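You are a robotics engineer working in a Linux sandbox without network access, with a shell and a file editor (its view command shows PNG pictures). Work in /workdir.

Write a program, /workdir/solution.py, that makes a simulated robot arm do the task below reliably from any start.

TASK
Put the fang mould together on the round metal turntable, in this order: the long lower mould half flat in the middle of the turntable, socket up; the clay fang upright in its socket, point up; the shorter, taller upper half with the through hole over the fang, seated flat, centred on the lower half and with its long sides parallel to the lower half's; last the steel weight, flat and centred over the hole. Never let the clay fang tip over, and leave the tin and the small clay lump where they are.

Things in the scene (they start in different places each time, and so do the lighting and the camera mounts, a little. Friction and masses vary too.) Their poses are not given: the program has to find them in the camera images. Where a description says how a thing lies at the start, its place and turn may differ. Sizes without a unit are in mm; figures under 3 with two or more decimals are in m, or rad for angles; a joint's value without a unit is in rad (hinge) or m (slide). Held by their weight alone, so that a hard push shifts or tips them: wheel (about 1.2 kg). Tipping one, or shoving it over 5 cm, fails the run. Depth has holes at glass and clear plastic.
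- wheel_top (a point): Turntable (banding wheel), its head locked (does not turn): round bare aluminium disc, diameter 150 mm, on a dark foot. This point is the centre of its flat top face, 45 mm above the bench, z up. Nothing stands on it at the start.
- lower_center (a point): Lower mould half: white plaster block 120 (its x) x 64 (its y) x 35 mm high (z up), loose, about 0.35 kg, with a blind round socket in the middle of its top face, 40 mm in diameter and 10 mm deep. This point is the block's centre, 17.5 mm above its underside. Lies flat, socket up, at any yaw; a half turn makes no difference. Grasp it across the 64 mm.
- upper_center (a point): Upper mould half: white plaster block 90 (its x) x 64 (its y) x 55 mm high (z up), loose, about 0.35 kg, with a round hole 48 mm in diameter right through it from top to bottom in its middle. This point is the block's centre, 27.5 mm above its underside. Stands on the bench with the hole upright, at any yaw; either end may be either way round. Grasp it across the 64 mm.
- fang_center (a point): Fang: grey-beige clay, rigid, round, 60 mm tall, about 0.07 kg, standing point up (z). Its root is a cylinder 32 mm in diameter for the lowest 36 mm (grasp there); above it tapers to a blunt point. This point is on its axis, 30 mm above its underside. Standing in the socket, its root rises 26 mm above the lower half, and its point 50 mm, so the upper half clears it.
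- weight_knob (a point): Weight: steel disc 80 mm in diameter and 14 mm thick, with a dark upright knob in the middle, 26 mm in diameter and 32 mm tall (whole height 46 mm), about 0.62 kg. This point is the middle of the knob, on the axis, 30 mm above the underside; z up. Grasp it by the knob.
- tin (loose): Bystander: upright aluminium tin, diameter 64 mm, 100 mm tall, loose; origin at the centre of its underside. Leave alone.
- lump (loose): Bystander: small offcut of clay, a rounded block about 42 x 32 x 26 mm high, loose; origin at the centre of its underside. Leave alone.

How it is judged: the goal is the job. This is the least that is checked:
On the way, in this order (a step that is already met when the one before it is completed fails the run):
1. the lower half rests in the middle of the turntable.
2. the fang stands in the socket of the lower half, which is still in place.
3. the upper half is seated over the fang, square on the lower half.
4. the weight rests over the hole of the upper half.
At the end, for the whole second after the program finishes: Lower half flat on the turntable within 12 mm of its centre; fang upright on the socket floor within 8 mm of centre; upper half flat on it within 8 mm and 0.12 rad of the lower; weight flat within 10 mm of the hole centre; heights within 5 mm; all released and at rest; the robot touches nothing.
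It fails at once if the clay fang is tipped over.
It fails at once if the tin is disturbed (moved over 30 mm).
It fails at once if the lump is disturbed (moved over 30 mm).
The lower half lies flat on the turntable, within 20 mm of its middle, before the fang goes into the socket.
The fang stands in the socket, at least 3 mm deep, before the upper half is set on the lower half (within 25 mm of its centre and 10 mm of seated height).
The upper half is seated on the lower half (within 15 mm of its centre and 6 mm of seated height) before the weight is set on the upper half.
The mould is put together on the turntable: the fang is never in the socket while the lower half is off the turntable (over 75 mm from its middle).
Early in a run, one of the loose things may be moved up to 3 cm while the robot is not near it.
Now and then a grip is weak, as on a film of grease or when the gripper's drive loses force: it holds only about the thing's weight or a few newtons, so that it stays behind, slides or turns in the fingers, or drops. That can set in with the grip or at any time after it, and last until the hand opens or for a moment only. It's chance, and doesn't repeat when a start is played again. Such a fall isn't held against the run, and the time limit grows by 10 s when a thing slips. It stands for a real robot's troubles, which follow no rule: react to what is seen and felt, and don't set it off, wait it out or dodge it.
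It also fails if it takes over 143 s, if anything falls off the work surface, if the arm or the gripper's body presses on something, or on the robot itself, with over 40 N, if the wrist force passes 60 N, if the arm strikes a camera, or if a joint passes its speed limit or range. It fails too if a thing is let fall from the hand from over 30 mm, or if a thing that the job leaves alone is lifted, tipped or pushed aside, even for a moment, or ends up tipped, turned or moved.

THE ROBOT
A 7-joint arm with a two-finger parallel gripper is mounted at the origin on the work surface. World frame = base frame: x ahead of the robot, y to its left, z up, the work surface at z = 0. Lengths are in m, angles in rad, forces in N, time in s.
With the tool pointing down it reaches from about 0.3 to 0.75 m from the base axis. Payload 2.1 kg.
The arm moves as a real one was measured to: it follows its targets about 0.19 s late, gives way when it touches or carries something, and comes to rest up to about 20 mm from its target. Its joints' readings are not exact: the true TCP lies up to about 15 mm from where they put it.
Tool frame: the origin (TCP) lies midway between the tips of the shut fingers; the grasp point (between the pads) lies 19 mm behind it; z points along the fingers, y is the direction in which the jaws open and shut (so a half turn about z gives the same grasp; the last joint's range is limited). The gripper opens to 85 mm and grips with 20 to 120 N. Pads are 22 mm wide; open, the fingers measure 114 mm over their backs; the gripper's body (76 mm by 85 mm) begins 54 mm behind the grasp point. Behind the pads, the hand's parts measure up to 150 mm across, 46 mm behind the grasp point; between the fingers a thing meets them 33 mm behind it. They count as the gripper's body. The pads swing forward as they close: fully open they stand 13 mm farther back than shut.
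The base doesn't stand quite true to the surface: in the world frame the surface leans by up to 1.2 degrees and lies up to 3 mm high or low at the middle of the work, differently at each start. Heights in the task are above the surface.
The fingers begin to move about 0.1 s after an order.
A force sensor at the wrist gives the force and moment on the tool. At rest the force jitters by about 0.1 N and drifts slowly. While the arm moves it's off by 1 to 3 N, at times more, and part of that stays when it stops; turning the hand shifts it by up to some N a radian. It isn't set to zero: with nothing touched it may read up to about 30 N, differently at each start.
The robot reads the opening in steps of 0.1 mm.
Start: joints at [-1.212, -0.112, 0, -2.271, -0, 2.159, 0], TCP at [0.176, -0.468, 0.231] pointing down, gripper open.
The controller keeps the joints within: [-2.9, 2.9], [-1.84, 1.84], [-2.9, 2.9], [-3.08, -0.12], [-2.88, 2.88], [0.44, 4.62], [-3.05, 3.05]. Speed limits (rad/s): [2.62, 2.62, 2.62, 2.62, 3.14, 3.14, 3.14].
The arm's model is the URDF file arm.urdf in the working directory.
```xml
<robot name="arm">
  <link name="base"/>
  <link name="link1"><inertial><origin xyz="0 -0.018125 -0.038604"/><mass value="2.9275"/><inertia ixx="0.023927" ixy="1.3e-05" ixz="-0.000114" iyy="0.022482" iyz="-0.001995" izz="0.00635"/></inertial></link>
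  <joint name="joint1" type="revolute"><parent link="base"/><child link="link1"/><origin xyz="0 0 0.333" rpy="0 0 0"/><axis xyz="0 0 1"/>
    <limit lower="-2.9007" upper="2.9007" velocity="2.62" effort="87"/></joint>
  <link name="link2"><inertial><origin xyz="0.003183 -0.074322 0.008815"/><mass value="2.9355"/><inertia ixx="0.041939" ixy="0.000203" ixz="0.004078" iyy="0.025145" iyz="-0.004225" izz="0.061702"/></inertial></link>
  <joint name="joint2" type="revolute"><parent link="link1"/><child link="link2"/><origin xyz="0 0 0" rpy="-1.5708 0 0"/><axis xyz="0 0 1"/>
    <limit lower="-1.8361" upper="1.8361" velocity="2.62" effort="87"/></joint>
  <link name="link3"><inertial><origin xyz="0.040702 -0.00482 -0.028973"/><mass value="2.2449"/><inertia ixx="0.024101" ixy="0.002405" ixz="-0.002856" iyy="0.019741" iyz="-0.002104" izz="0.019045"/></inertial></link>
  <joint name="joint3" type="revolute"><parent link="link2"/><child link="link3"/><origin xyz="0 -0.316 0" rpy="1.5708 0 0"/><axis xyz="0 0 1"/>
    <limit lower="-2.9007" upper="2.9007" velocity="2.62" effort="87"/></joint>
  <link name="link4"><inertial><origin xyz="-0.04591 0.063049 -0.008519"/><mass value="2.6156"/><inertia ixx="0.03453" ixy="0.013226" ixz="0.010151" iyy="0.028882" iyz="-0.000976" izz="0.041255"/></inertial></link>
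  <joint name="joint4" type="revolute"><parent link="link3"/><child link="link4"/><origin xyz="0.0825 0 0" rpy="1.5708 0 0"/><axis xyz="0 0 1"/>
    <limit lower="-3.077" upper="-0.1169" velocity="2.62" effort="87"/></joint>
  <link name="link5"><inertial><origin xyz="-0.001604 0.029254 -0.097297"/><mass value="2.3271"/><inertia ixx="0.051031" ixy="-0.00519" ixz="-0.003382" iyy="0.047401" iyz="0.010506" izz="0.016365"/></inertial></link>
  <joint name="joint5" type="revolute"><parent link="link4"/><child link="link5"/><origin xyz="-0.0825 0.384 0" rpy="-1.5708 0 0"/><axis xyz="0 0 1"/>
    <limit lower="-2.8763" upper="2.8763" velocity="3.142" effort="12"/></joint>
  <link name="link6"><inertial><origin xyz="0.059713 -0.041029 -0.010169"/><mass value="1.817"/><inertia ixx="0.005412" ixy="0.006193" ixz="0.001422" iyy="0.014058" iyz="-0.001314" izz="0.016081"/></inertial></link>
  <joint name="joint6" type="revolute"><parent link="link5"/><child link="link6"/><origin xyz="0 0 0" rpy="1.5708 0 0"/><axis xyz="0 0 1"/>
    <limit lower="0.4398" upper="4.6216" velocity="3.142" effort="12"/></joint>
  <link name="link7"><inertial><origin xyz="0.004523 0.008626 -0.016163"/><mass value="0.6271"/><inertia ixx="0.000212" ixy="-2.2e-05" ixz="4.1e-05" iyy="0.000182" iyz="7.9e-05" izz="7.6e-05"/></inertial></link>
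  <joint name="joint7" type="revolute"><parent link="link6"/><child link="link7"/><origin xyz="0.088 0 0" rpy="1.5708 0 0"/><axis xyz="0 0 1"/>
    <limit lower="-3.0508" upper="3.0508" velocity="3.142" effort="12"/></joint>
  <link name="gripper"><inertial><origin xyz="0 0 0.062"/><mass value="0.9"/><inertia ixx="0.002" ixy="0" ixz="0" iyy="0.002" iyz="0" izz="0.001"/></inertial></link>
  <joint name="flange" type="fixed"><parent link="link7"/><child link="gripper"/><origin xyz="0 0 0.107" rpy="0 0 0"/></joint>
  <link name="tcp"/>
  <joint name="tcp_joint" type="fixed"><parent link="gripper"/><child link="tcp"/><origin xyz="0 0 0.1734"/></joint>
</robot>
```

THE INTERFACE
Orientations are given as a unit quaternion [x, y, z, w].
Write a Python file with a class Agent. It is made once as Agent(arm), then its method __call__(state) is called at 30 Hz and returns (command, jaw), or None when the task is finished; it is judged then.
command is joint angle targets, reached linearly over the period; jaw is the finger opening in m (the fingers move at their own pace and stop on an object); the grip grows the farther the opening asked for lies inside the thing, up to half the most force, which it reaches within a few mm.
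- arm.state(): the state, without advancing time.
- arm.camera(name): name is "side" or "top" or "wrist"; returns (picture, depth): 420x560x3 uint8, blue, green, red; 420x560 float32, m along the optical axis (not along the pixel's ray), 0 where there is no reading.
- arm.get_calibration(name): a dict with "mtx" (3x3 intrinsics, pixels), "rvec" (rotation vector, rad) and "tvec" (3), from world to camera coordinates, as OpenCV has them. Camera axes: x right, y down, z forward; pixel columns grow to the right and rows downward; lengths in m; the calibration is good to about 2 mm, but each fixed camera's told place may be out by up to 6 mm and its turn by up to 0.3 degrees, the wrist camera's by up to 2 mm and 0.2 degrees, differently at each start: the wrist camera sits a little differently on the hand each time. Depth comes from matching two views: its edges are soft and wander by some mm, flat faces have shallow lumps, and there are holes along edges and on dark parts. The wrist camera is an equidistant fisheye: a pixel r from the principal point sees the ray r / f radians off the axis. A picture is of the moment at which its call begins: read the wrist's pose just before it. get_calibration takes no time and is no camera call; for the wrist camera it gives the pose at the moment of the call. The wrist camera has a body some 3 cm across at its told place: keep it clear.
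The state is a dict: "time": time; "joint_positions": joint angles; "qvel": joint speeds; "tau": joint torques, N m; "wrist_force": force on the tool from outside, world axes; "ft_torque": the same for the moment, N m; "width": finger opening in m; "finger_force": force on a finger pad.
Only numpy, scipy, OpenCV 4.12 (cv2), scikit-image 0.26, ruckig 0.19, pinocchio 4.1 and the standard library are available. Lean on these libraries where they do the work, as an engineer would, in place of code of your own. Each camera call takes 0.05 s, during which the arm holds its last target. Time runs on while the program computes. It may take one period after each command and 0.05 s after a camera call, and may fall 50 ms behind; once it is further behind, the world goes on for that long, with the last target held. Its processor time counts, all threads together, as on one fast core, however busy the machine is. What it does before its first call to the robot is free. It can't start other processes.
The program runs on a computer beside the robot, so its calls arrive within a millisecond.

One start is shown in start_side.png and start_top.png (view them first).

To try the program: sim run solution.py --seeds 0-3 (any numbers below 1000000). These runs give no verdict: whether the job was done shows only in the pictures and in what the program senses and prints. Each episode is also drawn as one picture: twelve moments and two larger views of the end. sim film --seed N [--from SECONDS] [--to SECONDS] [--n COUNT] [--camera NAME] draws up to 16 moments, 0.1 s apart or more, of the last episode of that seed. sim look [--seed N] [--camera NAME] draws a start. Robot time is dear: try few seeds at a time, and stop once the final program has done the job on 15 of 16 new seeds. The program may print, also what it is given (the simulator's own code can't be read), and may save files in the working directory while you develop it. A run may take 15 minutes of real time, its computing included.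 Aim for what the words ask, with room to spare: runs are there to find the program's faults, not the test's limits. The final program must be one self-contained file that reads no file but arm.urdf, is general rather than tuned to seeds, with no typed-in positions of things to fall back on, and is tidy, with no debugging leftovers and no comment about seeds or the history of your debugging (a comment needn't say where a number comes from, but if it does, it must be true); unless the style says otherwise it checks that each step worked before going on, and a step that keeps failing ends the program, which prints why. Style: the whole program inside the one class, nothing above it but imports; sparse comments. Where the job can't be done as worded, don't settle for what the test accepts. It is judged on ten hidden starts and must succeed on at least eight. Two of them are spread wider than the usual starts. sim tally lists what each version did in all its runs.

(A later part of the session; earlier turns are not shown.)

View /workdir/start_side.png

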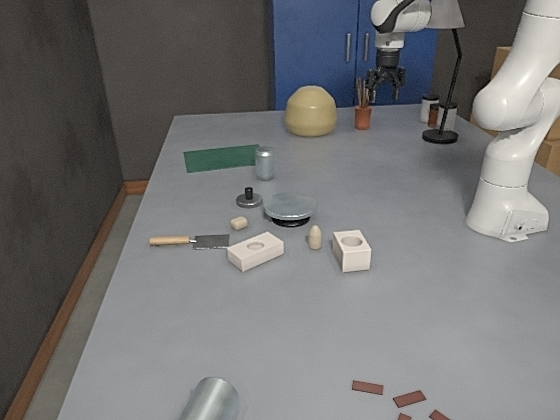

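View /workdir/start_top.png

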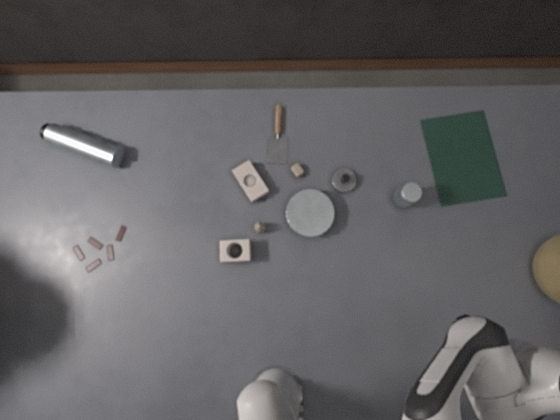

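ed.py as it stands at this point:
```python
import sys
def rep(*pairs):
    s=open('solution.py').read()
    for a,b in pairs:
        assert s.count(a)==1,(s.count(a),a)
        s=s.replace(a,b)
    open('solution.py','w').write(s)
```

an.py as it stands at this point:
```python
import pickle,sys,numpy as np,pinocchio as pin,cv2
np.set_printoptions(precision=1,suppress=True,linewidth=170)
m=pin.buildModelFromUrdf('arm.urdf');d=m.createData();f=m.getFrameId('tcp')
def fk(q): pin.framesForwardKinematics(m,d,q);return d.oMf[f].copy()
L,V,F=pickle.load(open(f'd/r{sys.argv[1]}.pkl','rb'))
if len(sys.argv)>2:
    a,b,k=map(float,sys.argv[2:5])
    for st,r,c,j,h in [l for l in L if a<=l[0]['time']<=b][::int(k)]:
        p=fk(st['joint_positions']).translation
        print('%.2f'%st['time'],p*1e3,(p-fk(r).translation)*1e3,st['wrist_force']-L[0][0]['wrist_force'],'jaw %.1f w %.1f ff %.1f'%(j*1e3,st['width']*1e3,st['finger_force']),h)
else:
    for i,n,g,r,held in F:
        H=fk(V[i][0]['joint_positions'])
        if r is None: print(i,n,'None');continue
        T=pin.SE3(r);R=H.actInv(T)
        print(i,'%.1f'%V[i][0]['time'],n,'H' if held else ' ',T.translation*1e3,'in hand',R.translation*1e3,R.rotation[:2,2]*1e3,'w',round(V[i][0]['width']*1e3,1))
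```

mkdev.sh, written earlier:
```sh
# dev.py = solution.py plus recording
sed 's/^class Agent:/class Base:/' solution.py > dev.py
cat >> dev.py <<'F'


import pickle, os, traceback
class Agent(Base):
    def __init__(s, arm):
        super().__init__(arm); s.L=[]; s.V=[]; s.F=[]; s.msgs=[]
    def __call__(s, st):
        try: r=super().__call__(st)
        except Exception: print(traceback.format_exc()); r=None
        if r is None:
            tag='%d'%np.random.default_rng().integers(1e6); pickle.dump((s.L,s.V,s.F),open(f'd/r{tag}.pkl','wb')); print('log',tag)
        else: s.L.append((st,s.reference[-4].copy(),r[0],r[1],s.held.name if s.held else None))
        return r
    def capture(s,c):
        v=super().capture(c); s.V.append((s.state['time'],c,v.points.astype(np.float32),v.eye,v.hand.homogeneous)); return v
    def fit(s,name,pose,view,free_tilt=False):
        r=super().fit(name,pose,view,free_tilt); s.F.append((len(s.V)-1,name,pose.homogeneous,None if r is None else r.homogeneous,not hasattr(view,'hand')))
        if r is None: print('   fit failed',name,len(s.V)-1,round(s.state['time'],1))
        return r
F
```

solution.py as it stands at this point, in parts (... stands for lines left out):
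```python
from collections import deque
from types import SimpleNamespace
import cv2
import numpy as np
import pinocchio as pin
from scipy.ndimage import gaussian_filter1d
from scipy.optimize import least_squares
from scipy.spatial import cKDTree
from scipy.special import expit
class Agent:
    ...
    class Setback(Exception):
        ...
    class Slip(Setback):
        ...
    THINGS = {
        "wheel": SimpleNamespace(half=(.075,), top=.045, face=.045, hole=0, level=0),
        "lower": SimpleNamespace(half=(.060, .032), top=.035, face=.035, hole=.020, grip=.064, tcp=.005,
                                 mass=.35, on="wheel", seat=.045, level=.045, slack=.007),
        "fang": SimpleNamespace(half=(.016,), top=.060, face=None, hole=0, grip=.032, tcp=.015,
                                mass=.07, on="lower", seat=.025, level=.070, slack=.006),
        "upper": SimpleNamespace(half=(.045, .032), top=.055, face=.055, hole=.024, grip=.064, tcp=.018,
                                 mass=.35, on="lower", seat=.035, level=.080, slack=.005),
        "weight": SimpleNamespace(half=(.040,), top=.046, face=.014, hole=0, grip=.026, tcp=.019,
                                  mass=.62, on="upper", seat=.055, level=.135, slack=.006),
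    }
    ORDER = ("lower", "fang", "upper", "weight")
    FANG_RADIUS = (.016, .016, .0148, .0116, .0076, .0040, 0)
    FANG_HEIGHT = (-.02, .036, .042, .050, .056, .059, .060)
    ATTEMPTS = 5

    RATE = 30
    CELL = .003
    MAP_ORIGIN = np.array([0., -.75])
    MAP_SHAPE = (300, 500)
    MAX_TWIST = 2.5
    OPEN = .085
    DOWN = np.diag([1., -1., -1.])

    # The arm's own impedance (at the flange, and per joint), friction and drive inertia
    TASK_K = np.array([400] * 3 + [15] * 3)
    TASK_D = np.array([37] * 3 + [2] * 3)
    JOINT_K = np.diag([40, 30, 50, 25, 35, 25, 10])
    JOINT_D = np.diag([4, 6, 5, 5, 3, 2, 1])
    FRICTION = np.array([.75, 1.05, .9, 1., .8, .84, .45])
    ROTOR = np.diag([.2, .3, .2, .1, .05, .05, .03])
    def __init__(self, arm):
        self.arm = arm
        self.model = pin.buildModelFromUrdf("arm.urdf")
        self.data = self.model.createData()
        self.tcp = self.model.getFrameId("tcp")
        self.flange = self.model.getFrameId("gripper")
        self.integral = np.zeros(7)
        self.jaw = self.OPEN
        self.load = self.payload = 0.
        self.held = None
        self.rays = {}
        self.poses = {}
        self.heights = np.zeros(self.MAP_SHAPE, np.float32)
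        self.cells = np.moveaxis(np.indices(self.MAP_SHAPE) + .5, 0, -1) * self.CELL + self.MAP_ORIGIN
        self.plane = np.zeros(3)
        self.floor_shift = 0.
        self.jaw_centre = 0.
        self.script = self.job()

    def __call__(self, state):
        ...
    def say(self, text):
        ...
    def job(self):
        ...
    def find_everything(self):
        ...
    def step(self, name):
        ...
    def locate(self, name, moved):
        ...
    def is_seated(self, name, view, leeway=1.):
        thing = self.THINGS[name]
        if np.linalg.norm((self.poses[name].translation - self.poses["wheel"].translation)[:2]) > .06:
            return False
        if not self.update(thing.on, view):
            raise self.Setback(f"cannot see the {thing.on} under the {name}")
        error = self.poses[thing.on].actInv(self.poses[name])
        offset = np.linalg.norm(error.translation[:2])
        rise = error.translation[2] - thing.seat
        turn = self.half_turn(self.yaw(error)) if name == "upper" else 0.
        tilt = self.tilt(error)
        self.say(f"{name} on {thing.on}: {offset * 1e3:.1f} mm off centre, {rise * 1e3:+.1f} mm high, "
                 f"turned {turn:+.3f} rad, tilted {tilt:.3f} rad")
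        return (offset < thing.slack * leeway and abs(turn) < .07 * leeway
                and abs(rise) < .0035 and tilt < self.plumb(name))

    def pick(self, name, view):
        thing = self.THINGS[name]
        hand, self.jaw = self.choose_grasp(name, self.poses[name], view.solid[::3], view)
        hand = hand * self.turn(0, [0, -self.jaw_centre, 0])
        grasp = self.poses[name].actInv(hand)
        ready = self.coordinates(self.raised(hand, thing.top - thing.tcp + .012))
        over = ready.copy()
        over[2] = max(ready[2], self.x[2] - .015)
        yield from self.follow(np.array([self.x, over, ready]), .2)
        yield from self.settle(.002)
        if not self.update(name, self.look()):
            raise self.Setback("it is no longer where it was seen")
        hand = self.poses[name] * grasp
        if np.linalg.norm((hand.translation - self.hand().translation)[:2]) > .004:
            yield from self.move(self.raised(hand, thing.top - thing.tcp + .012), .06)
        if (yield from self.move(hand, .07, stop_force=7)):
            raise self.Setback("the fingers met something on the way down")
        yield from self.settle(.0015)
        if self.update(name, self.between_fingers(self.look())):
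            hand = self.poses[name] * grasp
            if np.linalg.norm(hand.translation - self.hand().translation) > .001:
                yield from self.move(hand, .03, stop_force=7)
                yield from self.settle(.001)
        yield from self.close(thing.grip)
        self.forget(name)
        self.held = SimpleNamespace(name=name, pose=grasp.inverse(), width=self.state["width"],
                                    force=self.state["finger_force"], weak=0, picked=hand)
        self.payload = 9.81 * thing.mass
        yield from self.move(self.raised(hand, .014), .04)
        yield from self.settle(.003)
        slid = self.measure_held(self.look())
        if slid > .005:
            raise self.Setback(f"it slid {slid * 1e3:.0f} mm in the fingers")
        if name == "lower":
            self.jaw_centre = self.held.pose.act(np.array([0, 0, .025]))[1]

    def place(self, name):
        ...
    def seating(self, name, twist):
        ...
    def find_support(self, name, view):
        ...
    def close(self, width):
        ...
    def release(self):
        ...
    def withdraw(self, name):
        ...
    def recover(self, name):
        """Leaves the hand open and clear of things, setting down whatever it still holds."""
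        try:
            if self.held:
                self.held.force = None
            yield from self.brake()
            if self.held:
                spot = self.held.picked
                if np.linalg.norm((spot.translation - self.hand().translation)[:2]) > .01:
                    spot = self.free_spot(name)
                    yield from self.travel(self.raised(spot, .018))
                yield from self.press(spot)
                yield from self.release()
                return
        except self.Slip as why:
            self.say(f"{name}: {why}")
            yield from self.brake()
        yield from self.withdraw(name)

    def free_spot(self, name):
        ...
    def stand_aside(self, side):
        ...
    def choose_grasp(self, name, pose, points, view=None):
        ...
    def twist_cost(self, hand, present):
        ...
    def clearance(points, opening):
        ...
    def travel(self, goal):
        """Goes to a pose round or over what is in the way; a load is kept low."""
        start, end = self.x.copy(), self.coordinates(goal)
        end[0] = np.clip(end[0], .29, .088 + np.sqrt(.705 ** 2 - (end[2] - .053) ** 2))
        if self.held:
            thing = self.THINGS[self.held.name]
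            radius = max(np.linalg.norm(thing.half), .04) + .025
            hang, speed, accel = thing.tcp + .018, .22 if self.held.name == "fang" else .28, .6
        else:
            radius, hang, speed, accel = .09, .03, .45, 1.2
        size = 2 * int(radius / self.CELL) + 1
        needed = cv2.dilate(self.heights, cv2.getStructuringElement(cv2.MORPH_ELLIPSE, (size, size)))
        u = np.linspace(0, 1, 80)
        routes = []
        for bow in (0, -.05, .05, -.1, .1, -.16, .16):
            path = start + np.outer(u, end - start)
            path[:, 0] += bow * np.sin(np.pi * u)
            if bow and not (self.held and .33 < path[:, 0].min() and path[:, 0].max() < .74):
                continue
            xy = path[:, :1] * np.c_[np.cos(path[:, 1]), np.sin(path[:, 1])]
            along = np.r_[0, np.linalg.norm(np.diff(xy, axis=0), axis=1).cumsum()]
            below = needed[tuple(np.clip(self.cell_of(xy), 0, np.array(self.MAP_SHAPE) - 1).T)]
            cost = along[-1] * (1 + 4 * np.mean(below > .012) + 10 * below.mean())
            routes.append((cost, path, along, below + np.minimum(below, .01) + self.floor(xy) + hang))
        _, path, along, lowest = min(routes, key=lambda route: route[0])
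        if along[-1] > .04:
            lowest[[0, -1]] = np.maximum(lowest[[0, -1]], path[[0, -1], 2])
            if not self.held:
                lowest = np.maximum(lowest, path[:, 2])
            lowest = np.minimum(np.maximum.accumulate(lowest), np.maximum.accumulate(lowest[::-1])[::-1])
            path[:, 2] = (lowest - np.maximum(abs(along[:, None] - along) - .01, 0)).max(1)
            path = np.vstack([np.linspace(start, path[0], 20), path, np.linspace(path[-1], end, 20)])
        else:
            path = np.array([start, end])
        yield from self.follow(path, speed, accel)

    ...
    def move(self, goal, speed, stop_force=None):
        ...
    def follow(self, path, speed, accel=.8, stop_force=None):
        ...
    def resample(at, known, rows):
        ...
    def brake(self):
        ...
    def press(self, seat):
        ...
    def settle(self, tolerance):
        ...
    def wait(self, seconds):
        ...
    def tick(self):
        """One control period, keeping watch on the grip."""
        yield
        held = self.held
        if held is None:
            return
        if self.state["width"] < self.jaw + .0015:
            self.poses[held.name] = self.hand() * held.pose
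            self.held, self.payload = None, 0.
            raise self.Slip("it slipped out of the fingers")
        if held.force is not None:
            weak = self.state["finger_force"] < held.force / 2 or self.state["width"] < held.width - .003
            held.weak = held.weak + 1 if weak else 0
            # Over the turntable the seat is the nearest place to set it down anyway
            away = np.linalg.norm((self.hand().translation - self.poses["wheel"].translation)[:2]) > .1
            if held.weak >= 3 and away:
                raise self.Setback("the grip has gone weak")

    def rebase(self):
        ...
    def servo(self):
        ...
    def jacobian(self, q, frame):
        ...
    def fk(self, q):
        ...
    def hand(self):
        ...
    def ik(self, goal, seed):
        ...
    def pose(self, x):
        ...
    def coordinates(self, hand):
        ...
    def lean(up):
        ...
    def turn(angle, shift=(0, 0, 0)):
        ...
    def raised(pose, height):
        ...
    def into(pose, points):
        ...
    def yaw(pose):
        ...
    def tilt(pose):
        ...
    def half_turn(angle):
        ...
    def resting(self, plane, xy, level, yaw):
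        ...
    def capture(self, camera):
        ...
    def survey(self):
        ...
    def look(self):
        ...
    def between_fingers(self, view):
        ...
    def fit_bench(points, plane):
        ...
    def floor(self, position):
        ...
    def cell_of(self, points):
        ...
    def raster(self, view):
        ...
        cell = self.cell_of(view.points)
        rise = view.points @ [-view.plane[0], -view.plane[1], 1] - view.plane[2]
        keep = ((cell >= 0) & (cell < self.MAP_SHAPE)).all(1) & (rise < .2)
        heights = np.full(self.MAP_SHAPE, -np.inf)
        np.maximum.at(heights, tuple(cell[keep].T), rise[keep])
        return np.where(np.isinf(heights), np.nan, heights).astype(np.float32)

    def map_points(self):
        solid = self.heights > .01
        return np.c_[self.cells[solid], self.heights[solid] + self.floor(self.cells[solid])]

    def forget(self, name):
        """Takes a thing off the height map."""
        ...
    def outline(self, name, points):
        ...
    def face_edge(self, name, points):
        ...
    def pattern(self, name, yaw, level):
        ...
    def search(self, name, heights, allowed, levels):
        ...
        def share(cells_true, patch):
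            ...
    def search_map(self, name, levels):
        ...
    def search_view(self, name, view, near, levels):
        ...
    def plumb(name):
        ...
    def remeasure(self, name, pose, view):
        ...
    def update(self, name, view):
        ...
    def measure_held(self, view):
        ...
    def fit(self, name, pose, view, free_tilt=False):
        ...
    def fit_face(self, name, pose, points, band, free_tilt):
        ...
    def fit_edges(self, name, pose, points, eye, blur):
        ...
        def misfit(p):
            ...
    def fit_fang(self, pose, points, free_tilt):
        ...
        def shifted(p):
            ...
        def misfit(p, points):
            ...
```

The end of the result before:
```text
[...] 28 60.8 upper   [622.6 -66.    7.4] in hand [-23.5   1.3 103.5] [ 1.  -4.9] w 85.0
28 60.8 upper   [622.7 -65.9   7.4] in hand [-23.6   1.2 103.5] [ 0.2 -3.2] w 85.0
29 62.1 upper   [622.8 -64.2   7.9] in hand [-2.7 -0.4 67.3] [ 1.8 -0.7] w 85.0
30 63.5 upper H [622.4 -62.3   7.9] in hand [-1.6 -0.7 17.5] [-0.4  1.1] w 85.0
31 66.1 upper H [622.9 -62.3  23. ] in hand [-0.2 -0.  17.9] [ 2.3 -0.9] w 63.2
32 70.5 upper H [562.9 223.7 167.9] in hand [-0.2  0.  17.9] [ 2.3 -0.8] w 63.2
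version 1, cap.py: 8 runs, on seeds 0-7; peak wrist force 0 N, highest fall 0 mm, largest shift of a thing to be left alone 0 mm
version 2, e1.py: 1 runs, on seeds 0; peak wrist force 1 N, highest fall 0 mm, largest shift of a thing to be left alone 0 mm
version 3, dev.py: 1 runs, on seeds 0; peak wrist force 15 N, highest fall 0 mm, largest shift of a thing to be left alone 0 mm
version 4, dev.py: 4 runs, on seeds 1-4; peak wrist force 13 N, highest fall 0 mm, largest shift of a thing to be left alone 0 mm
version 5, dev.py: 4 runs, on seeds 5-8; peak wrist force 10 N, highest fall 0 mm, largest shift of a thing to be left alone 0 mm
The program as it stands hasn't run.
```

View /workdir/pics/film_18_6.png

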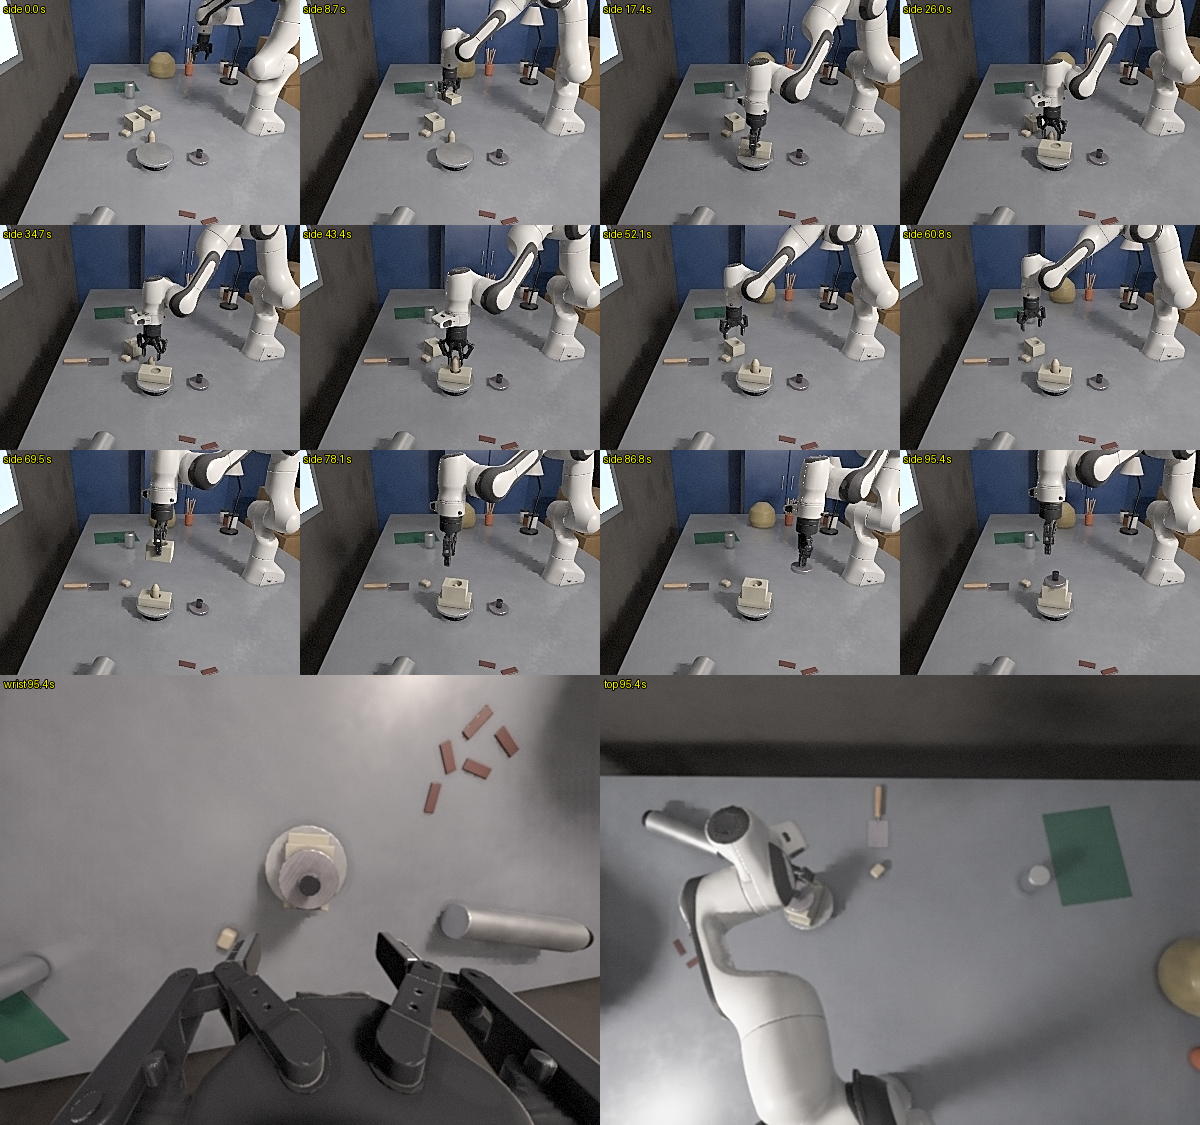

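```bash
cd /workdir; rm d/r*.pkl; python - <<'E'
from ed import rep
rep(
('''    OPEN = .085
''','''    OPEN = .085
    FIRM_GRIP = 30.
'''),
("# The arm's own impedance (at the flange, and per joint), friction and drive inertia","# Approximate impedance (at the flange, and per joint), friction and drive inertia of the arm"),
('''force=self.state["finger_force"], weak=0, picked=hand)''','''picked=hand, watched=True, weak=0)'''),
("self.held.force = None","self.held.watched = False"),
("        if held.force is not None:\n","        if held.watched:\n"),
("< held.force / 2 or","< self.FIRM_GRIP or"),
('''        size = 2 * int(radius / self.CELL) + 1
        needed = cv2.dilate(self.heights, cv2.getStructuringElement(cv2.MORPH_ELLIPSE, (size, size)))
''','''        # The hand is wider than the fingers, but higher up
        needed = np.maximum(self.highest_within(radius), self.highest_within(.105) - .045)
'''),
('''        end[0] = np.clip(end[0], .29, .088 + np.sqrt(.705 ** 2 - (end[2] - .053) ** 2))
''','''        reach = .088 + np.sqrt(.705 ** 2 - (end[2] - .053) ** 2)
        end[0] = np.clip(end[0], .29, reach)
'''),
('''    def map_points(self):''','''    def highest_within(self, radius):
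        size = 2 * int(radius / self.CELL) + 1
        return cv2.dilate(self.heights, cv2.getStructuringElement(cv2.MORPH_ELLIPSE, (size, size)))

    def map_points(self):'''),
('''        tilt = self.tilt(error)
        self.say(f"{name} on {thing.on}: {offset * 1e3:.1f} mm off centre, {rise * 1e3:+.1f} mm high, "
                 f"turned {turn:+.3f} rad, tilted {tilt:.3f} rad")
        return (offset < thing.slack * leeway and abs(turn) < .07 * leeway
                and abs(rise) < .0035 and tilt < self.plumb(name))
''','''        leaning = self.tilt(error) > self.plumb(name)
        self.say(f"{name} on {thing.on}: {offset * 1e3:.1f} mm off centre, {rise * 1e3:+.1f} mm high"
                 + (f", turned {turn:+.3f} rad" if turn else "") + (", leaning" if leaning else ""))
        return offset < thing.slack * leeway and abs(turn) < .07 * leeway and abs(rise) < .0035 and not leaning
'''),
('''        self.poses = {}
''','''        self.poses = {}
        self.seen = None
'''),
)
E
sh mkdev.sh
mkinj(){ sed 's/^class Agent(Base)/class Rec(Base)/' dev.py > $1; cat >> $1 <<F

class Agent(Rec):
    PLAN=$2
    def __call__(s, st):
        s.done=getattr(s,'done',set()); s.inj=getattr(s,'inj',None); h=s.held
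        if h and h.name in s.PLAN and h.name not in s.done:
            mode,where=s.PLAN[h.name]; p=s.hand().translation
            go=np.linalg.norm((p-h.picked.translation)[:2])>.06 if where=='early' else np.linalg.norm((p-s.poses['wheel'].translation)[:2])<where
            if go: s.done.add(h.name); s.inj=(mode,st['time'],h,s.jaw); print('INJECT',h.name,mode,round(st['time'],1),p.round(3))
        mode=None
        if s.inj and s.held is s.inj[2]:
            mode=s.inj[0]; st=dict(st)
            if mode=='weak': st['finger_force']=10.
            elif st['time']-s.inj[1]>.45: st['width']=s.jaw
            else: st['finger_force']=60.
        r=super().__call__(st)
        if r and mode=='drop': return r[0],s.inj[3]+.016
        return r
F
}
mkinj inj1.py "{'lower':('weak','early'),'fang':('weak','early'),'weight':('drop','early')}"
mkinj inj2.py "{'lower':('drop',.02),'upper':('drop','early'),'weight':('drop',.012)}"
sim run inj1.py --seeds 9; sim run inj2.py --seeds 10
```

```text
seed 9: ran (139.99 s, 4.28 s of it while the program computed)
  peaks (forces smoothed over 0.04 s; joint_speed as a share of its limit): {'wrist_N': 7.31, 'joint_speed': 0.36}
  printed:
       7.4 s  lower: the grip has gone weak
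    INJECT lower weak 18.1 [ 0.492 -0.276  0.157]
      18.1 s  lower: the grip has gone weak
      41.4 s  lower on wheel: 0.3 mm off centre, -0.1 mm high
    INJECT fang weak 52.0 [ 0.643 -0.15   0.163]
      52.0 s  fang: the grip has gone weak
      63.2 s  fang: the grip has gone weak
      83.1 s  fang on lower: 0.7 mm off centre, -0.4 mm high
      90.8 s  upper: the grip has gone weak
     110.5 s  upper on lower: 1.1 mm off centre, -0.3 mm high, turned -0.004 rad
    INJECT weight drop 120.3 [0.596 0.216 0.164]
     120.8 s  weight: it slipped out of the fingers
     138.2 s  weight on upper: 1.3 mm off centre, +0.1 mm high
     138.2 s  upper on lower: 0.9 mm off centre, -0.2 mm high, turned +0.002 rad
     138.2 s  lower on wheel: 0.9 mm off centre, -0.1 mm high
     138.2 s  the mould is assembled
    log 396588
seed 9 drawn, picture: /workdir/pics/film_19_9.png
1 run
seed 10: ran (94.74 s, 4.28 s of it while the program computed)
  peaks (forces smoothed over 0.04 s; joint_speed as a share of its limit): {'wrist_N': 6.88, 'joint_speed': 0.43}
  printed:
       8.2 s  lower: it slid 7 mm in the fingers
    INJECT lower drop 19.7 [0.424 0.01  0.1  ]
      20.2 s  lower: it slipped out of the fingers
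      22.9 s  lower on wheel: 25.6 mm off centre, +0.0 mm high
      34.7 s  lower on wheel: 0.9 mm off centre, +0.0 mm high
      52.2 s  fang on lower: 1.5 mm off centre, -0.3 mm high
    INJECT upper drop 62.2 [0.468 0.136 0.251]
      62.7 s  upper: it slipped out of the fingers
      68.1 s  upper: the top camera does not show the upper
      74.0 s  upper: the top camera does not show the upper
      79.9 s  upper: the top camera does not show the upper
      85.9 s  upper: the top camera does not show the upper
      91.8 s  upper: the top camera does not show the upper
      93.1 s  giving up: the upper is not in place after 5 attempts
    log 164437
seed 10 drawn, picture: /workdir/pics/film_20_10.png
1 run
```

View /workdir/pics/film_20_10.png

View /workdir/pics/film_19_9.png

```bash
cd /workdir; python an.py 164437 5.9 8.4 3;python an.py 164437 59 63 5; python an.py 396588 6.5 7.6 2;  python an.py 396588 62.6 63.4 2; python an.py 396588 15 24 6
```

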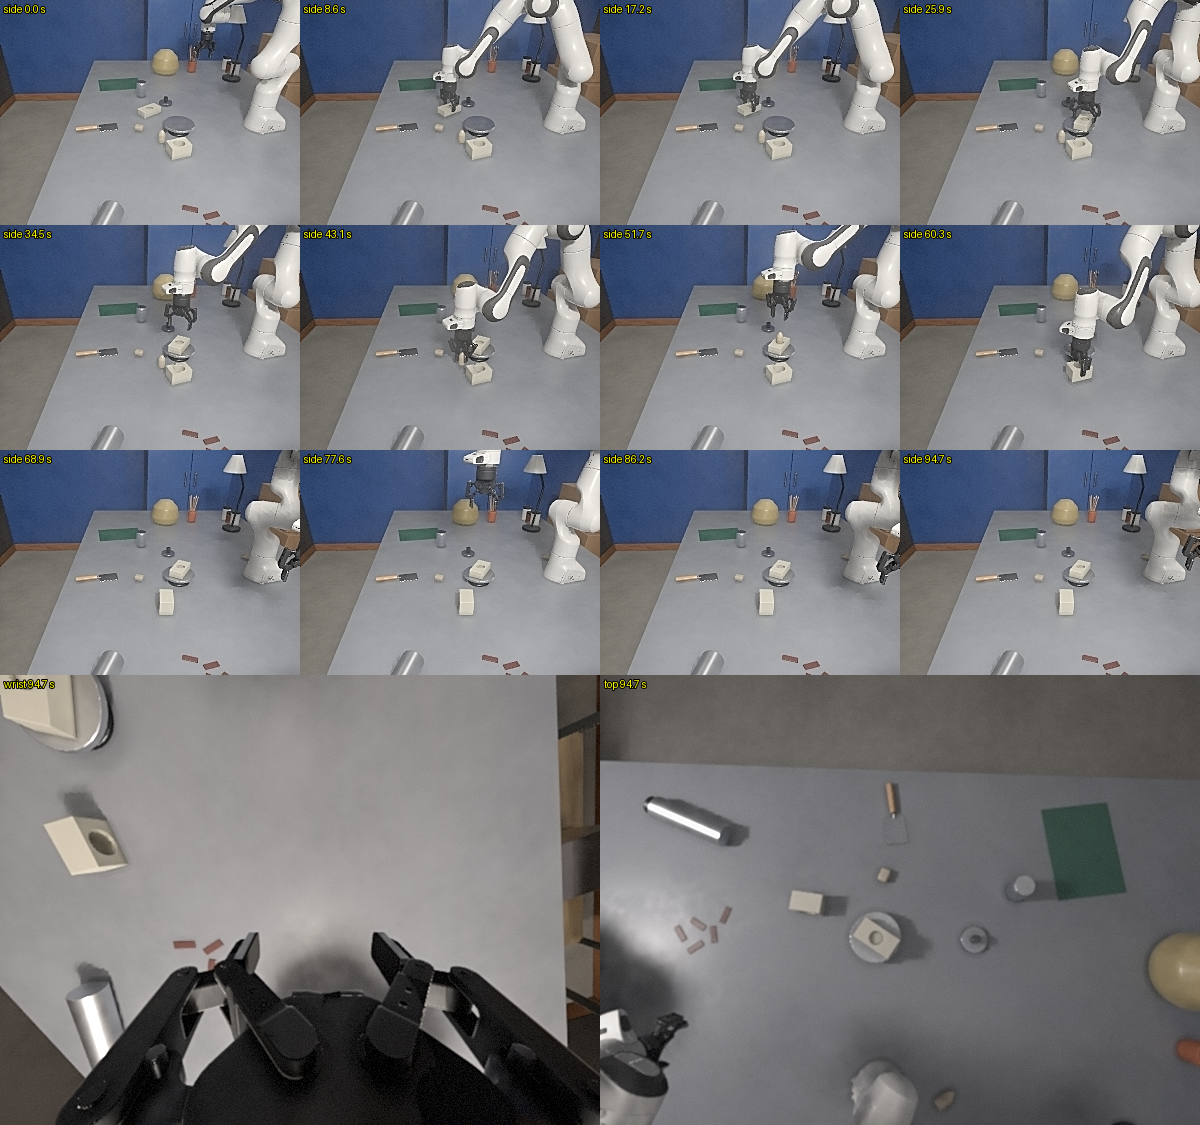

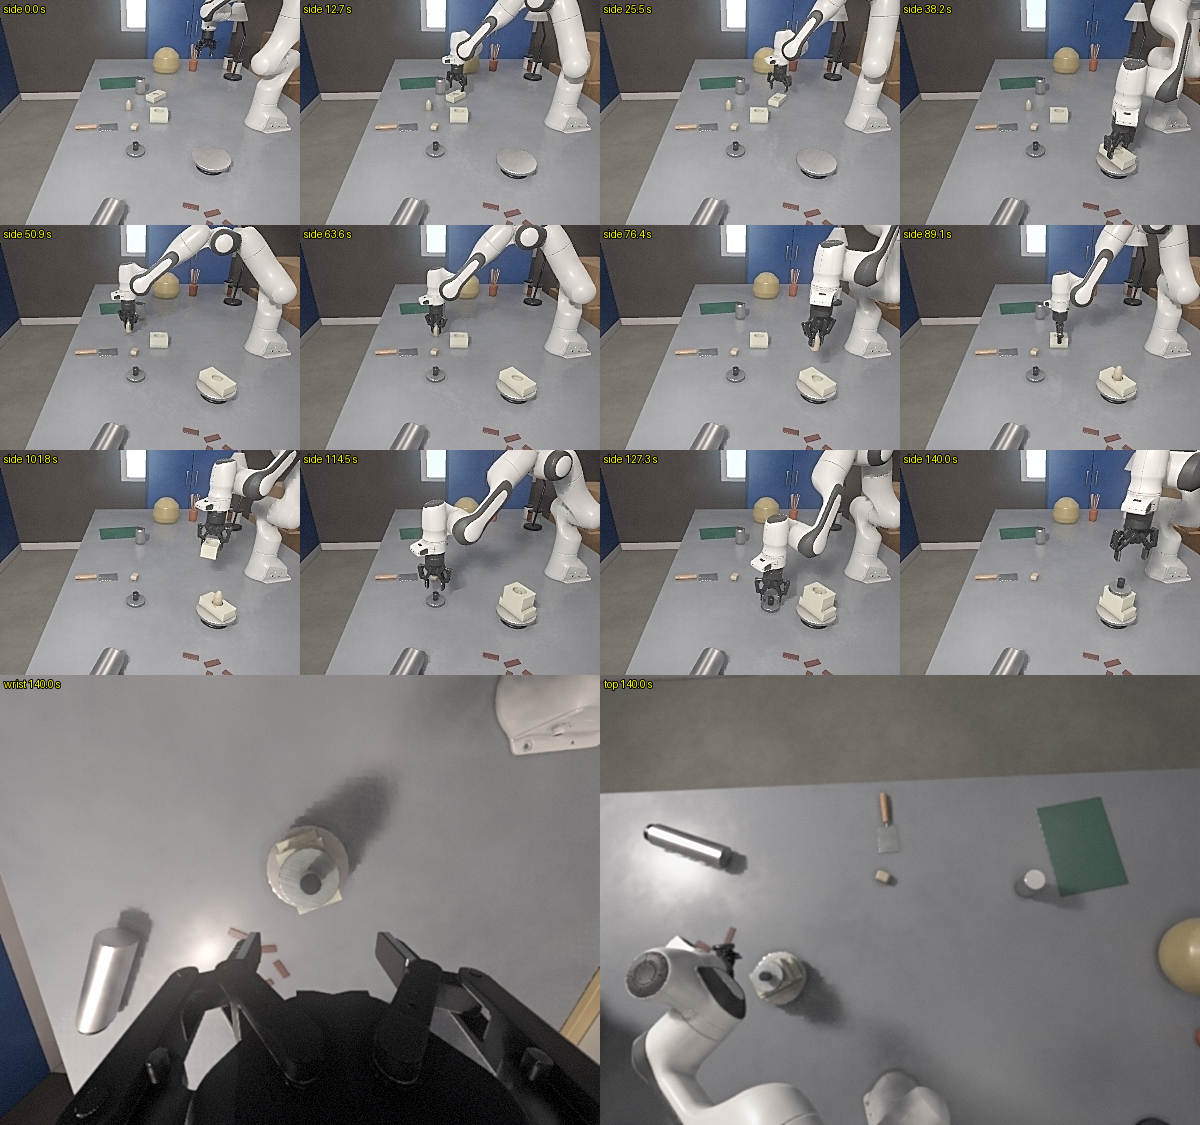

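```text
5.90 [ 556.1 -174.5    9.1] [-0.1 -0.  -0.2] [ 1.2 -1.4  0. ] jaw 85.0 w 85.0 ff 0.0 None
6.00 [ 556.4 -173.7    9.1] [ 0.2  0.1 -0.2] [ 1.2 -1.4  0.1] jaw 85.0 w 85.0 ff 0.0 None
6.10 [ 556.6 -172.6    9.1] [ 0.5  0.7 -0.2] [ 0.9 -1.7 -0.3] jaw 85.0 w 85.0 ff 0.0 None
6.20 [ 556.6 -172.6    9.1] [ 0.5  0.7 -0.2] [ 1.1 -1.9 -0.1] jaw 85.0 w 85.0 ff 0.0 None
6.30 [ 556.6 -172.6    9.1] [ 0.5  0.6 -0.2] [ 1.  -1.6 -0.2] jaw 85.0 w 85.0 ff 0.0 None
6.40 [ 556.6 -172.6    9.1] [ 0.5  0.6 -0.2] [ 1.2 -1.4 -0.1] jaw 82.0 w 85.0 ff 0.0 None
6.50 [ 556.6 -172.6    9.1] [ 0.5  0.6 -0.2] [ 1.3 -1.8  0.1] jaw 77.5 w 83.7 ff 0.0 None
6.60 [ 556.6 -172.6    9. ] [ 0.5  0.6 -0.2] [ 1.4 -1.7  0. ] jaw 73.0 w 79.2 ff 0.0 None
6.70 [ 556.6 -172.7    9. ] [ 0.5  0.5 -0.2] [ 1.2 -1.6  0.1] jaw 68.5 w 74.7 ff 0.0 None
6.80 [ 556.6 -172.7    9. ] [ 0.4  0.5 -0.3] [ 1.3 -1.8 -0.1] jaw 64.0 w 70.2 ff 0.0 None
6.90 [ 556.5 -172.7    9. ] [ 0.4  0.5 -0.3] [ 0.8 -1.2 -0. ] jaw 59.5 w 65.7 ff 0.0 None
7.00 [ 556.6 -172.7    9.5] [0.4 0.5 0.2] [ 2.1 -1.7 -3. ] jaw 55.0 w 63.0 ff 68.3 None
7.10 [ 556.3 -172.7    9.4] [0.2 0.5 0.1] [ 1.1 -1.5  0.2] jaw 54.0 w 63.0 ff 69.1 None
7.20 [ 556.4 -172.7    9.4] [0.2 0.5 0.1] [ 1.2 -1.8  0.4] jaw 54.0 w 63.0 ff 69.1 lower
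7.30 [ 556.3 -172.7    9.4] [0.2 0.5 0.1] [ 1.1 -1.7  0.3] jaw 54.0 w 63.0 ff 69.1 lower
7.40 [ 556.4 -172.7    9.4] [ 0.3  0.5 -0.1] [ 1.6 -1.6 -2.2] jaw 54.0 w 63.0 ff 68.8 lower
7.50 [ 556.5 -172.7    9.7] [ 0.3  0.5 -1.2] [ 1.1 -1.8 -3.8] jaw 54.0 w 63.0 ff 68.5 lower
7.60 [ 556.6 -173.1   11.4] [ 0.5  0.1 -2.6] [ 1.1 -1.7 -4.1] jaw 54.0 w 63.0 ff 68.5 lower
7.70 [ 556.5 -173.7   15.4] [ 0.4 -0.5 -2.5] [ 1.3 -2.1 -3.9] jaw 54.0 w 63.0 ff 68.5 lower
7.80 [ 556.5 -174.2   20.2] [ 0.3 -1.  -1.1] [ 1.3 -1.5 -3.6] jaw 54.0 w 63.5 ff 37.4 lower
7.90 [ 556.9 -174.3   23.8] [ 0.8 -1.1  0.9] [ 1.4 -1.7 -6.5] jaw 54.0 w 62.6 ff 69.8 lower
8.00 [ 556.5 -173.9   24.1] [ 0.4 -0.7  0.8] [ 1.1 -2.  -4. ] jaw 54.0 w 62.6 ff 74.8 lower
8.10 [ 556.1 -173.7   23.8] [-0.  -0.5  0.5] [ 1.4 -1.7 -3.8] jaw 54.0 w 62.6 ff 74.8 lower
8.20 [ 556.1 -173.7   23.8] [-0.  -0.5  0.5] [ 0.9 -1.5 -3.5] jaw 54.0 w 62.6 ff 74.8 lower
8.40 [ 556.1 -173.7   23.8] [-0.  -0.5  0.5] [ 1.3 -1.8 -3.6] jaw 54.0 w 62.6 ff 74.8 lower
59.02 [471.2 202.3  25.3] [ 0.2  0.3 -0.4] [ 1.  -1.8  0.1] jaw 58.0 w 64.2 ff 0.0 None
59.18 [470.7 201.9  25.6] [-0.3  0.  -0.1] [ 1.  -1.7  0.7] jaw 54.0 w 63.3 ff 70.3 None
59.35 [470.7 201.9  25.6] [-0.3  0.  -0.1] [ 1.3 -1.6  0.8] jaw 54.0 w 63.3 ff 70.3 upper
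59.52 [470.8 202.   25.7] [-0.2  0.1 -0.4] [ 0.7 -1.8 -3.4] jaw 54.0 w 63.3 ff 70.3 upper
59.68 [471.7 202.3  29.1] [ 0.8  0.4 -1.3] [ 0.9 -1.6 -3.8] jaw 54.0 w 63.3 ff 70.3 upper
59.85 [471.7 202.2  36.8] [0.8 0.3 0.2] [ 1.1 -2.1 -3.1] jaw 54.0 w 63.3 ff 70.3 upper
60.02 [471.7 202.1  41. ] [0.7 0.2 1.5] [ 0.8 -1.7 -2.6] jaw 54.0 w 63.3 ff 70.3 upper
60.18 [471.5 202.   40.7] [0.5 0.1 1.1] [ 0.7 -1.7 -2.9] jaw 54.0 w 63.3 ff 70.3 upper
60.52 [471.4 202.   40.5] [0.5 0.  0.9] [ 0.6 -1.9 -2.9] jaw 54.0 w 63.3 ff 70.3 upper
60.68 [471.3 201.9  40.8] [ 0.4 -0.  -0.3] [ 0.7 -1.1 -3.6] jaw 54.0 w 63.3 ff 70.3 upper
60.85 [470.9 201.6  49.6] [-0.1 -0.3 -3.1] [ 1.1 -1.8 -4.9] jaw 54.0 w 63.3 ff 70.3 upper
61.02 [470.9 201.8  78.6] [-0.1 -0.1 -2.4] [-0.6 -2.6 -4.8] jaw 54.0 w 63.3 ff 70.3 upper
61.18 [471.1 202.2 124. ] [0.1 0.3 0.3] [ 1.8 -1.6 -3. ] jaw 54.0 w 63.3 ff 70.3 upper
61.35 [470.6 201.8 171.1] [-0.4 -0.1  0.9] [ 0.8 -1.8 -3.1] jaw 54.0 w 63.3 ff 70.3 upper
61.52 [470.3 201.4 212.4] [-0.6 -0.5  0.1] [ 0.2 -1.8 -3.1] jaw 54.0 w 63.3 ff 70.3 upper
61.68 [470.6 201.4 240.5] [-0.3 -0.1  1.1] [ 0.2 -2.  -3. ] jaw 54.0 w 63.3 ff 70.3 upper
61.85 [470.6 195.6 249.2] [-0.4  1.5  1.1] [ 1.3 -0.1 -2.5] jaw 54.0 w 63.3 ff 70.3 upper
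62.02 [470.2 174.4 248.4] [-0.3  1.  -1.1] [ 1.  -0.8 -3.3] jaw 54.0 w 63.3 ff 70.2 upper
62.18 [468.7 142.6 250.7] [ 0.6 -0.5 -0.4] [ 1.5 -2.1 -2.7] jaw 54.0 w 63.3 ff 70.1 upper
62.35 [463.4 110.9 252.4] [ 0.1 -0.2  1. ] [ 1.9 -1.9 -3.3] jaw 54.0 w 63.3 ff 60.0 upper
62.52 [457.2  81.6 256. ] [0.8 1.1 3.2] [ 1.4 -0.6  0.6] jaw 54.0 w 70.0 ff 60.0 upper
62.68 [448.5  51.6 256.8] [0.8 0.1 4.2] [ 1.9 -1.5 -1. ] jaw 54.0 w 70.0 ff 60.0 upper
62.85 [439.2  29.4 254. ] [-1.  -1.4  1.5] [ 2.2 -2.3 -0. ] jaw 54.0 w 70.0 ff 0.0 None
6.50 [ 499.8 -341.5   13. ] [-0.1 -0.5  0. ] [-1.7  2.2 -0.3] jaw 80.5 w 85.0 ff 0.0 None
6.57 [ 499.8 -341.5   13. ] [-0.1 -0.5  0. ] [-2.1  2.4 -0.4] jaw 77.5 w 83.7 ff 0.0 None
6.63 [ 499.8 -341.5   13. ] [-0.1 -0.5  0. ] [-2.1  2.5 -0. ] jaw 74.5 w 80.7 ff 0.0 None
6.70 [ 499.8 -341.5   13. ] [-0.1 -0.5  0. ] [-1.9  2.1 -0.3] jaw 71.5 w 77.6 ff 0.0 None
6.77 [ 499.8 -341.5   13. ] [-0.1 -0.5  0. ] [-1.9  2.2 -0.2] jaw 68.5 w 74.7 ff 0.0 None
6.83 [ 499.8 -341.5   13. ] [-0.1 -0.5  0. ] [-2.   2.1 -0.4] jaw 65.5 w 71.7 ff 0.0 None
6.90 [ 499.8 -341.5   13. ] [-0.1 -0.5  0. ] [-2.1  2.2 -0.2] jaw 62.5 w 68.6 ff 0.0 None
6.97 [ 499.8 -341.5   13. ] [-0.1 -0.5  0. ] [-2.   2.1 -0.4] jaw 59.5 w 65.7 ff 0.0 None
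7.03 [ 500.  -341.6   13.4] [ 0.1 -0.6  0.5] [-1.   1.3 -2.6] jaw 56.5 w 63.3 ff 45.0 None
7.10 [ 499.9 -341.6   13.4] [ 0.1 -0.6  0.5] [-2.1  1.5  0.4] jaw 54.0 w 62.9 ff 69.2 None
7.17 [ 499.9 -341.6   13.4] [ 0.1 -0.6  0.5] [-2.3  1.8 -0.2] jaw 54.0 w 62.9 ff 68.9 None
7.23 [ 499.9 -341.6   13.4] [ 0.1 -0.6  0.5] [-2.2  1.6 -0.1] jaw 54.0 w 62.9 ff 68.9 None
7.30 [ 499.9 -341.5   13.3] [-0.  -0.5  0.3] [-1.4  1.3 -2. ] jaw 54.0 w 63.7 ff 21.5 lower
7.37 [ 499.8 -341.5   13.2] [-0.  -0.5  0.3] [-1.5  1.1 -1.7] jaw 54.0 w 63.8 ff 13.0 lower
7.43 [ 499.8 -341.5   13.2] [-0.  -0.5  0.2] [-1.4  1.5 -1.3] jaw 54.0 w 63.8 ff 12.3 lower
7.50 [ 499.8 -341.5   13.2] [-0.  -0.5  0.1] [-1.3  1.4 -1.6] jaw 54.0 w 63.8 ff 12.2 lower
7.57 [ 499.8 -341.5   13.2] [-0.  -0.5  0. ] [-1.2  1.3 -1.4] jaw 54.0 w 63.8 ff 12.2 lower
62.62 [ 632.6 -186.5   20.2] [ 0.4  0.1 -0.4] [-2.2  1.7 -0.4] jaw 27.5 w 33.6 ff 0.0 None
62.69 [ 632.7 -186.5   20.4] [ 0.5  0.  -0.1] [-2.2  2.  -0.4] jaw 24.5 w 31.1 ff 24.4 None
62.76 [ 632.7 -186.5   20.7] [0.5 0.  0.1] [-2.8  2.  -0.6] jaw 22.0 w 30.0 ff 59.2 None
62.83 [ 632.5 -186.5   20.5] [ 0.3  0.  -0. ] [-2.5  1.9 -0. ] jaw 22.0 w 30.0 ff 59.5 None
62.89 [ 632.5 -186.5   20.5] [ 0.3  0.1 -0. ] [-2.7  1.8  0.3] jaw 22.0 w 30.0 ff 59.5 None
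62.96 [ 632.4 -186.5   20.4] [ 0.2  0.1 -0.1] [-2.3  1.9 -0.8] jaw 22.0 w 31.0 ff 26.0 None
63.02 [ 632.3 -186.5   20.4] [ 0.1  0.1 -0.2] [-2.5  2.  -0.3] jaw 22.0 w 31.1 ff 23.8 None
63.09 [ 632.3 -186.5   20.4] [ 0.1  0.1 -0.2] [-2.6  1.9 -0.6] jaw 22.0 w 31.1 ff 23.7 None
63.16 [ 632.3 -186.4   20.4] [ 0.1  0.1 -0.2] [-2.6  1.9 -0.5] jaw 22.0 w 31.1 ff 23.7 fang
63.23 [ 632.3 -186.5   20.4] [ 0.1  0.1 -0.2] [-2.8  1.9 -0.3] jaw 22.0 w 31.1 ff 23.7 fang
63.29 [ 632.3 -186.5   20.4] [ 0.1  0.1 -0.3] [-2.5  2.  -0.9] jaw 22.0 w 31.1 ff 23.7 fang
63.36 [ 632.3 -186.5   20.4] [ 0.1  0.1 -0.3] [-2.6  2.2 -0.8] jaw 22.0 w 31.1 ff 23.7 fang
15.02 [ 500.2 -340.8   13.4] [0.3 0.2 0.4] [-2.1  2.2 -0.1] jaw 68.5 w 74.7 ff 0.0 None
15.22 [ 500.2 -340.8   13.4] [0.3 0.2 0.4] [-2.   1.9 -0.2] jaw 59.5 w 65.7 ff 0.0 None
15.42 [ 500.5 -341.1   13.8] [ 0.6 -0.   0.8] [-1.9  2.1  2.7] jaw 54.0 w 62.9 ff 64.8 None
15.62 [ 500.5 -341.1   13.8] [ 0.6 -0.   0.8] [-1.7  2.1  2.4] jaw 54.0 w 62.9 ff 64.8 lower
15.82 [ 500.6 -341.1   14.1] [ 0.7 -0.1 -0.5] [-1.6  2.1 -3.9] jaw 54.0 w 62.9 ff 66.2 lower
16.02 [ 499.9 -340.6   16.8] [-0.   0.4 -4.9] [-2.4  2.3 -4.6] jaw 54.0 w 62.9 ff 66.4 lower
16.22 [ 500.6 -341.4   25.3] [ 0.7 -0.3 -1.4] [-2.4  1.9 -4. ] jaw 54.0 w 62.9 ff 66.4 lower
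16.42 [ 499.9 -341.    26.6] [ 0.1  0.1 -0.4] [-2.3  2.5 -4.1] jaw 54.0 w 62.9 ff 66.4 lower
16.77 [ 499.4 -340.7   26.2] [-0.4  0.4 -0.8] [-2.4  2.  -4.5] jaw 54.0 w 62.9 ff 66.4 lower
16.98 [ 499.9 -341.1   29.2] [ 0.1 -0.  -2.3] [-2.2  1.8 -5.9] jaw 54.0 w 62.9 ff 66.4 lower
17.18 [ 499.9 -341.3   51.8] [ 0.1 -0.2 -3.3] [-2.   2.6 -5.7] jaw 54.0 w 62.9 ff 66.4 lower
17.38 [ 499.8 -341.1  100.6] [-0.  -0.1 -0.4] [-2.2  2.2 -4.6] jaw 54.0 w 62.9 ff 66.4 lower
17.57 [ 499.7 -341.2  145.5] [-0.1 -0.2  3.2] [-2.   1.5 -2.9] jaw 54.0 w 62.9 ff 66.4 lower
17.77 [ 498.5 -333.6  157.4] [-0.6 -2.3 -0.4] [-1.9 -0.7 -3.1] jaw 54.0 w 62.9 ff 66.4 lower
17.98 [ 494.9 -295.   156.1] [ 0.7 -1.5 -2.6] [-1.   1.4 -4.8] jaw 54.0 w 62.9 ff 66.4 lower
18.18 [ 483.6 -235.5  159.1] [1.3 1.5 0.6] [-4.   2.9 -4.6] jaw 54.0 w 62.9 ff 10.0 lower
18.38 [ 469.4 -196.4  159.7] [-2.2  4.4  1.3] [-3.9  4.7 -4.1] jaw 54.0 w 62.9 ff 10.0 lower
18.57 [ 469.  -202.   159.7] [-1.8 -2.   1.3] [-2.2  1.7 -4.1] jaw 54.0 w 62.9 ff 10.0 lower
18.77 [ 463.5 -207.6  159.2] [0.8 1.2 0.5] [-1.6  2.9 -4. ] jaw 54.0 w 62.9 ff 10.0 lower
18.98 [ 439.1 -231.4  159.2] [0.9 1.6 0. ] [-2.   3.6 -3.6] jaw 54.0 w 62.9 ff 10.0 lower
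19.18 [ 400.8 -265.1  160.2] [-2.3 -3.   0.5] [-5.6 -1.  -4.1] jaw 54.0 w 62.9 ff 10.0 lower
19.38 [ 379.9 -277.3  159.6] [-1.4  0.3  1.3] [-3.3  1.5 -3.4] jaw 54.0 w 62.9 ff 10.0 lower
19.57 [ 377.6 -278.2  142.8] [0.5 2.1 3.7] [-2.7  1.5 -2.7] jaw 54.0 w 62.9 ff 10.0 lower
19.77 [ 376.  -280.4   97. ] [-1.1 -0.1  1.8] [-2.3  2.8 -3.1] jaw 54.0 w 62.9 ff 10.0 lower
19.98 [ 376.4 -280.2   51.8] [-0.7  0.  -1.9] [-3.1  2.5 -5. ] jaw 54.0 w 62.9 ff 10.0 lower
20.18 [ 377.5 -279.7   35.8] [0.4 0.6 0.4] [-2.1  2.2 -5. ] jaw 54.0 w 62.9 ff 10.0 lower
20.38 [ 377.4 -280.6   35.2] [ 0.3 -0.4  1.8] [-2.6  2.5 -4.1] jaw 54.0 w 62.9 ff 10.0 lower
20.57 [ 376.9 -280.3   31.1] [-0.2 -0.   0. ] [-2.6  2.  -4.1] jaw 54.0 w 62.9 ff 10.0 lower
20.77 [ 376.6 -280.1   27.7] [-0.4  0.2 -0.6] [-2.2  2.1 -4.4] jaw 54.0 w 62.9 ff 10.0 lower
20.98 [ 377.2 -280.5   26.1] [ 0.1 -0.2  0.6] [-2.   1.6 -3.8] jaw 54.0 w 62.9 ff 10.0 lower
21.18 [ 376.9 -280.3   22.9] [-0.2  0.   0.2] [-2.7  2.1 -4.7] jaw 54.0 w 62.9 ff 10.0 lower
21.38 [ 377.  -280.3   19.7] [-0.1 -0.1 -0.1] [-2.6  1.7 -4.3] jaw 54.0 w 62.9 ff 10.0 lower
21.57 [ 377.1 -280.4   17.2] [ 0.  -0.1  0.1] [-2.5  2.2 -4.4] jaw 54.0 w 62.9 ff 10.0 lower
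21.77 [ 377.1 -280.4   14.8] [0. 0. 0.] [-3.7  3.3  0.3] jaw 54.0 w 62.9 ff 10.0 None
21.98 [ 377.6 -280.8   15. ] [ 0.5 -0.4  0.2] [-2.7  2.5 -2.6] jaw 67.9 w 62.9 ff 66.6 None
22.18 [ 377.4 -280.6   14.8] [ 0.3 -0.2  0. ] [-2.7  2.2 -0.3] jaw 79.9 w 71.6 ff 0.0 None
22.38 [ 377.4 -280.6   14.8] [ 0.2 -0.2  0. ] [-2.7  2.4 -0. ] jaw 84.0 w 83.7 ff 0.0 None
22.57 [ 377.5 -280.7   15.3] [ 0.4 -0.3 -0.8] [-2.5  2.3 -0.7] jaw 84.0 w 84.0 ff 0.0 None
22.77 [ 377.8 -280.8   27.9] [ 0.7 -0.4 -2. ] [-2.6  2.1 -0.3] jaw 84.0 w 84.0 ff 0.0 None
22.98 [ 377.9 -281.    50.2] [ 0.8 -0.6  0.7] [-2.3  3.1 -1. ] jaw 84.0 w 84.0 ff 0.0 None
23.18 [ 377.3 -280.7   60.7] [ 0.2 -0.2  1.2] [-2.7  1.9  0.3] jaw 84.0 w 84.0 ff 0.0 None
23.38 [ 377.1 -280.5   60.4] [-0.  -0.1  0.5] [-2.3  2.3 -0.3] jaw 84.0 w 84.0 ff 0.0 None
23.57 [ 378.  -278.9   64.3] [-0.9 -0.9 -2.8] [-3.   1.  -1.2] jaw 84.0 w 84.0 ff 0.0 None
23.77 [ 387.7 -266.   101.1] [ 0.6  0.1 -0.7] [-1.7  2.7  0.3] jaw 84.0 w 84.0 ff 0.0 None
23.98 [ 392.7 -259.4  123.1] [1.8 1.  4.9] [-1.6  2.1  0.5] jaw 84.0 w 84.0 ff 0.0 None
```

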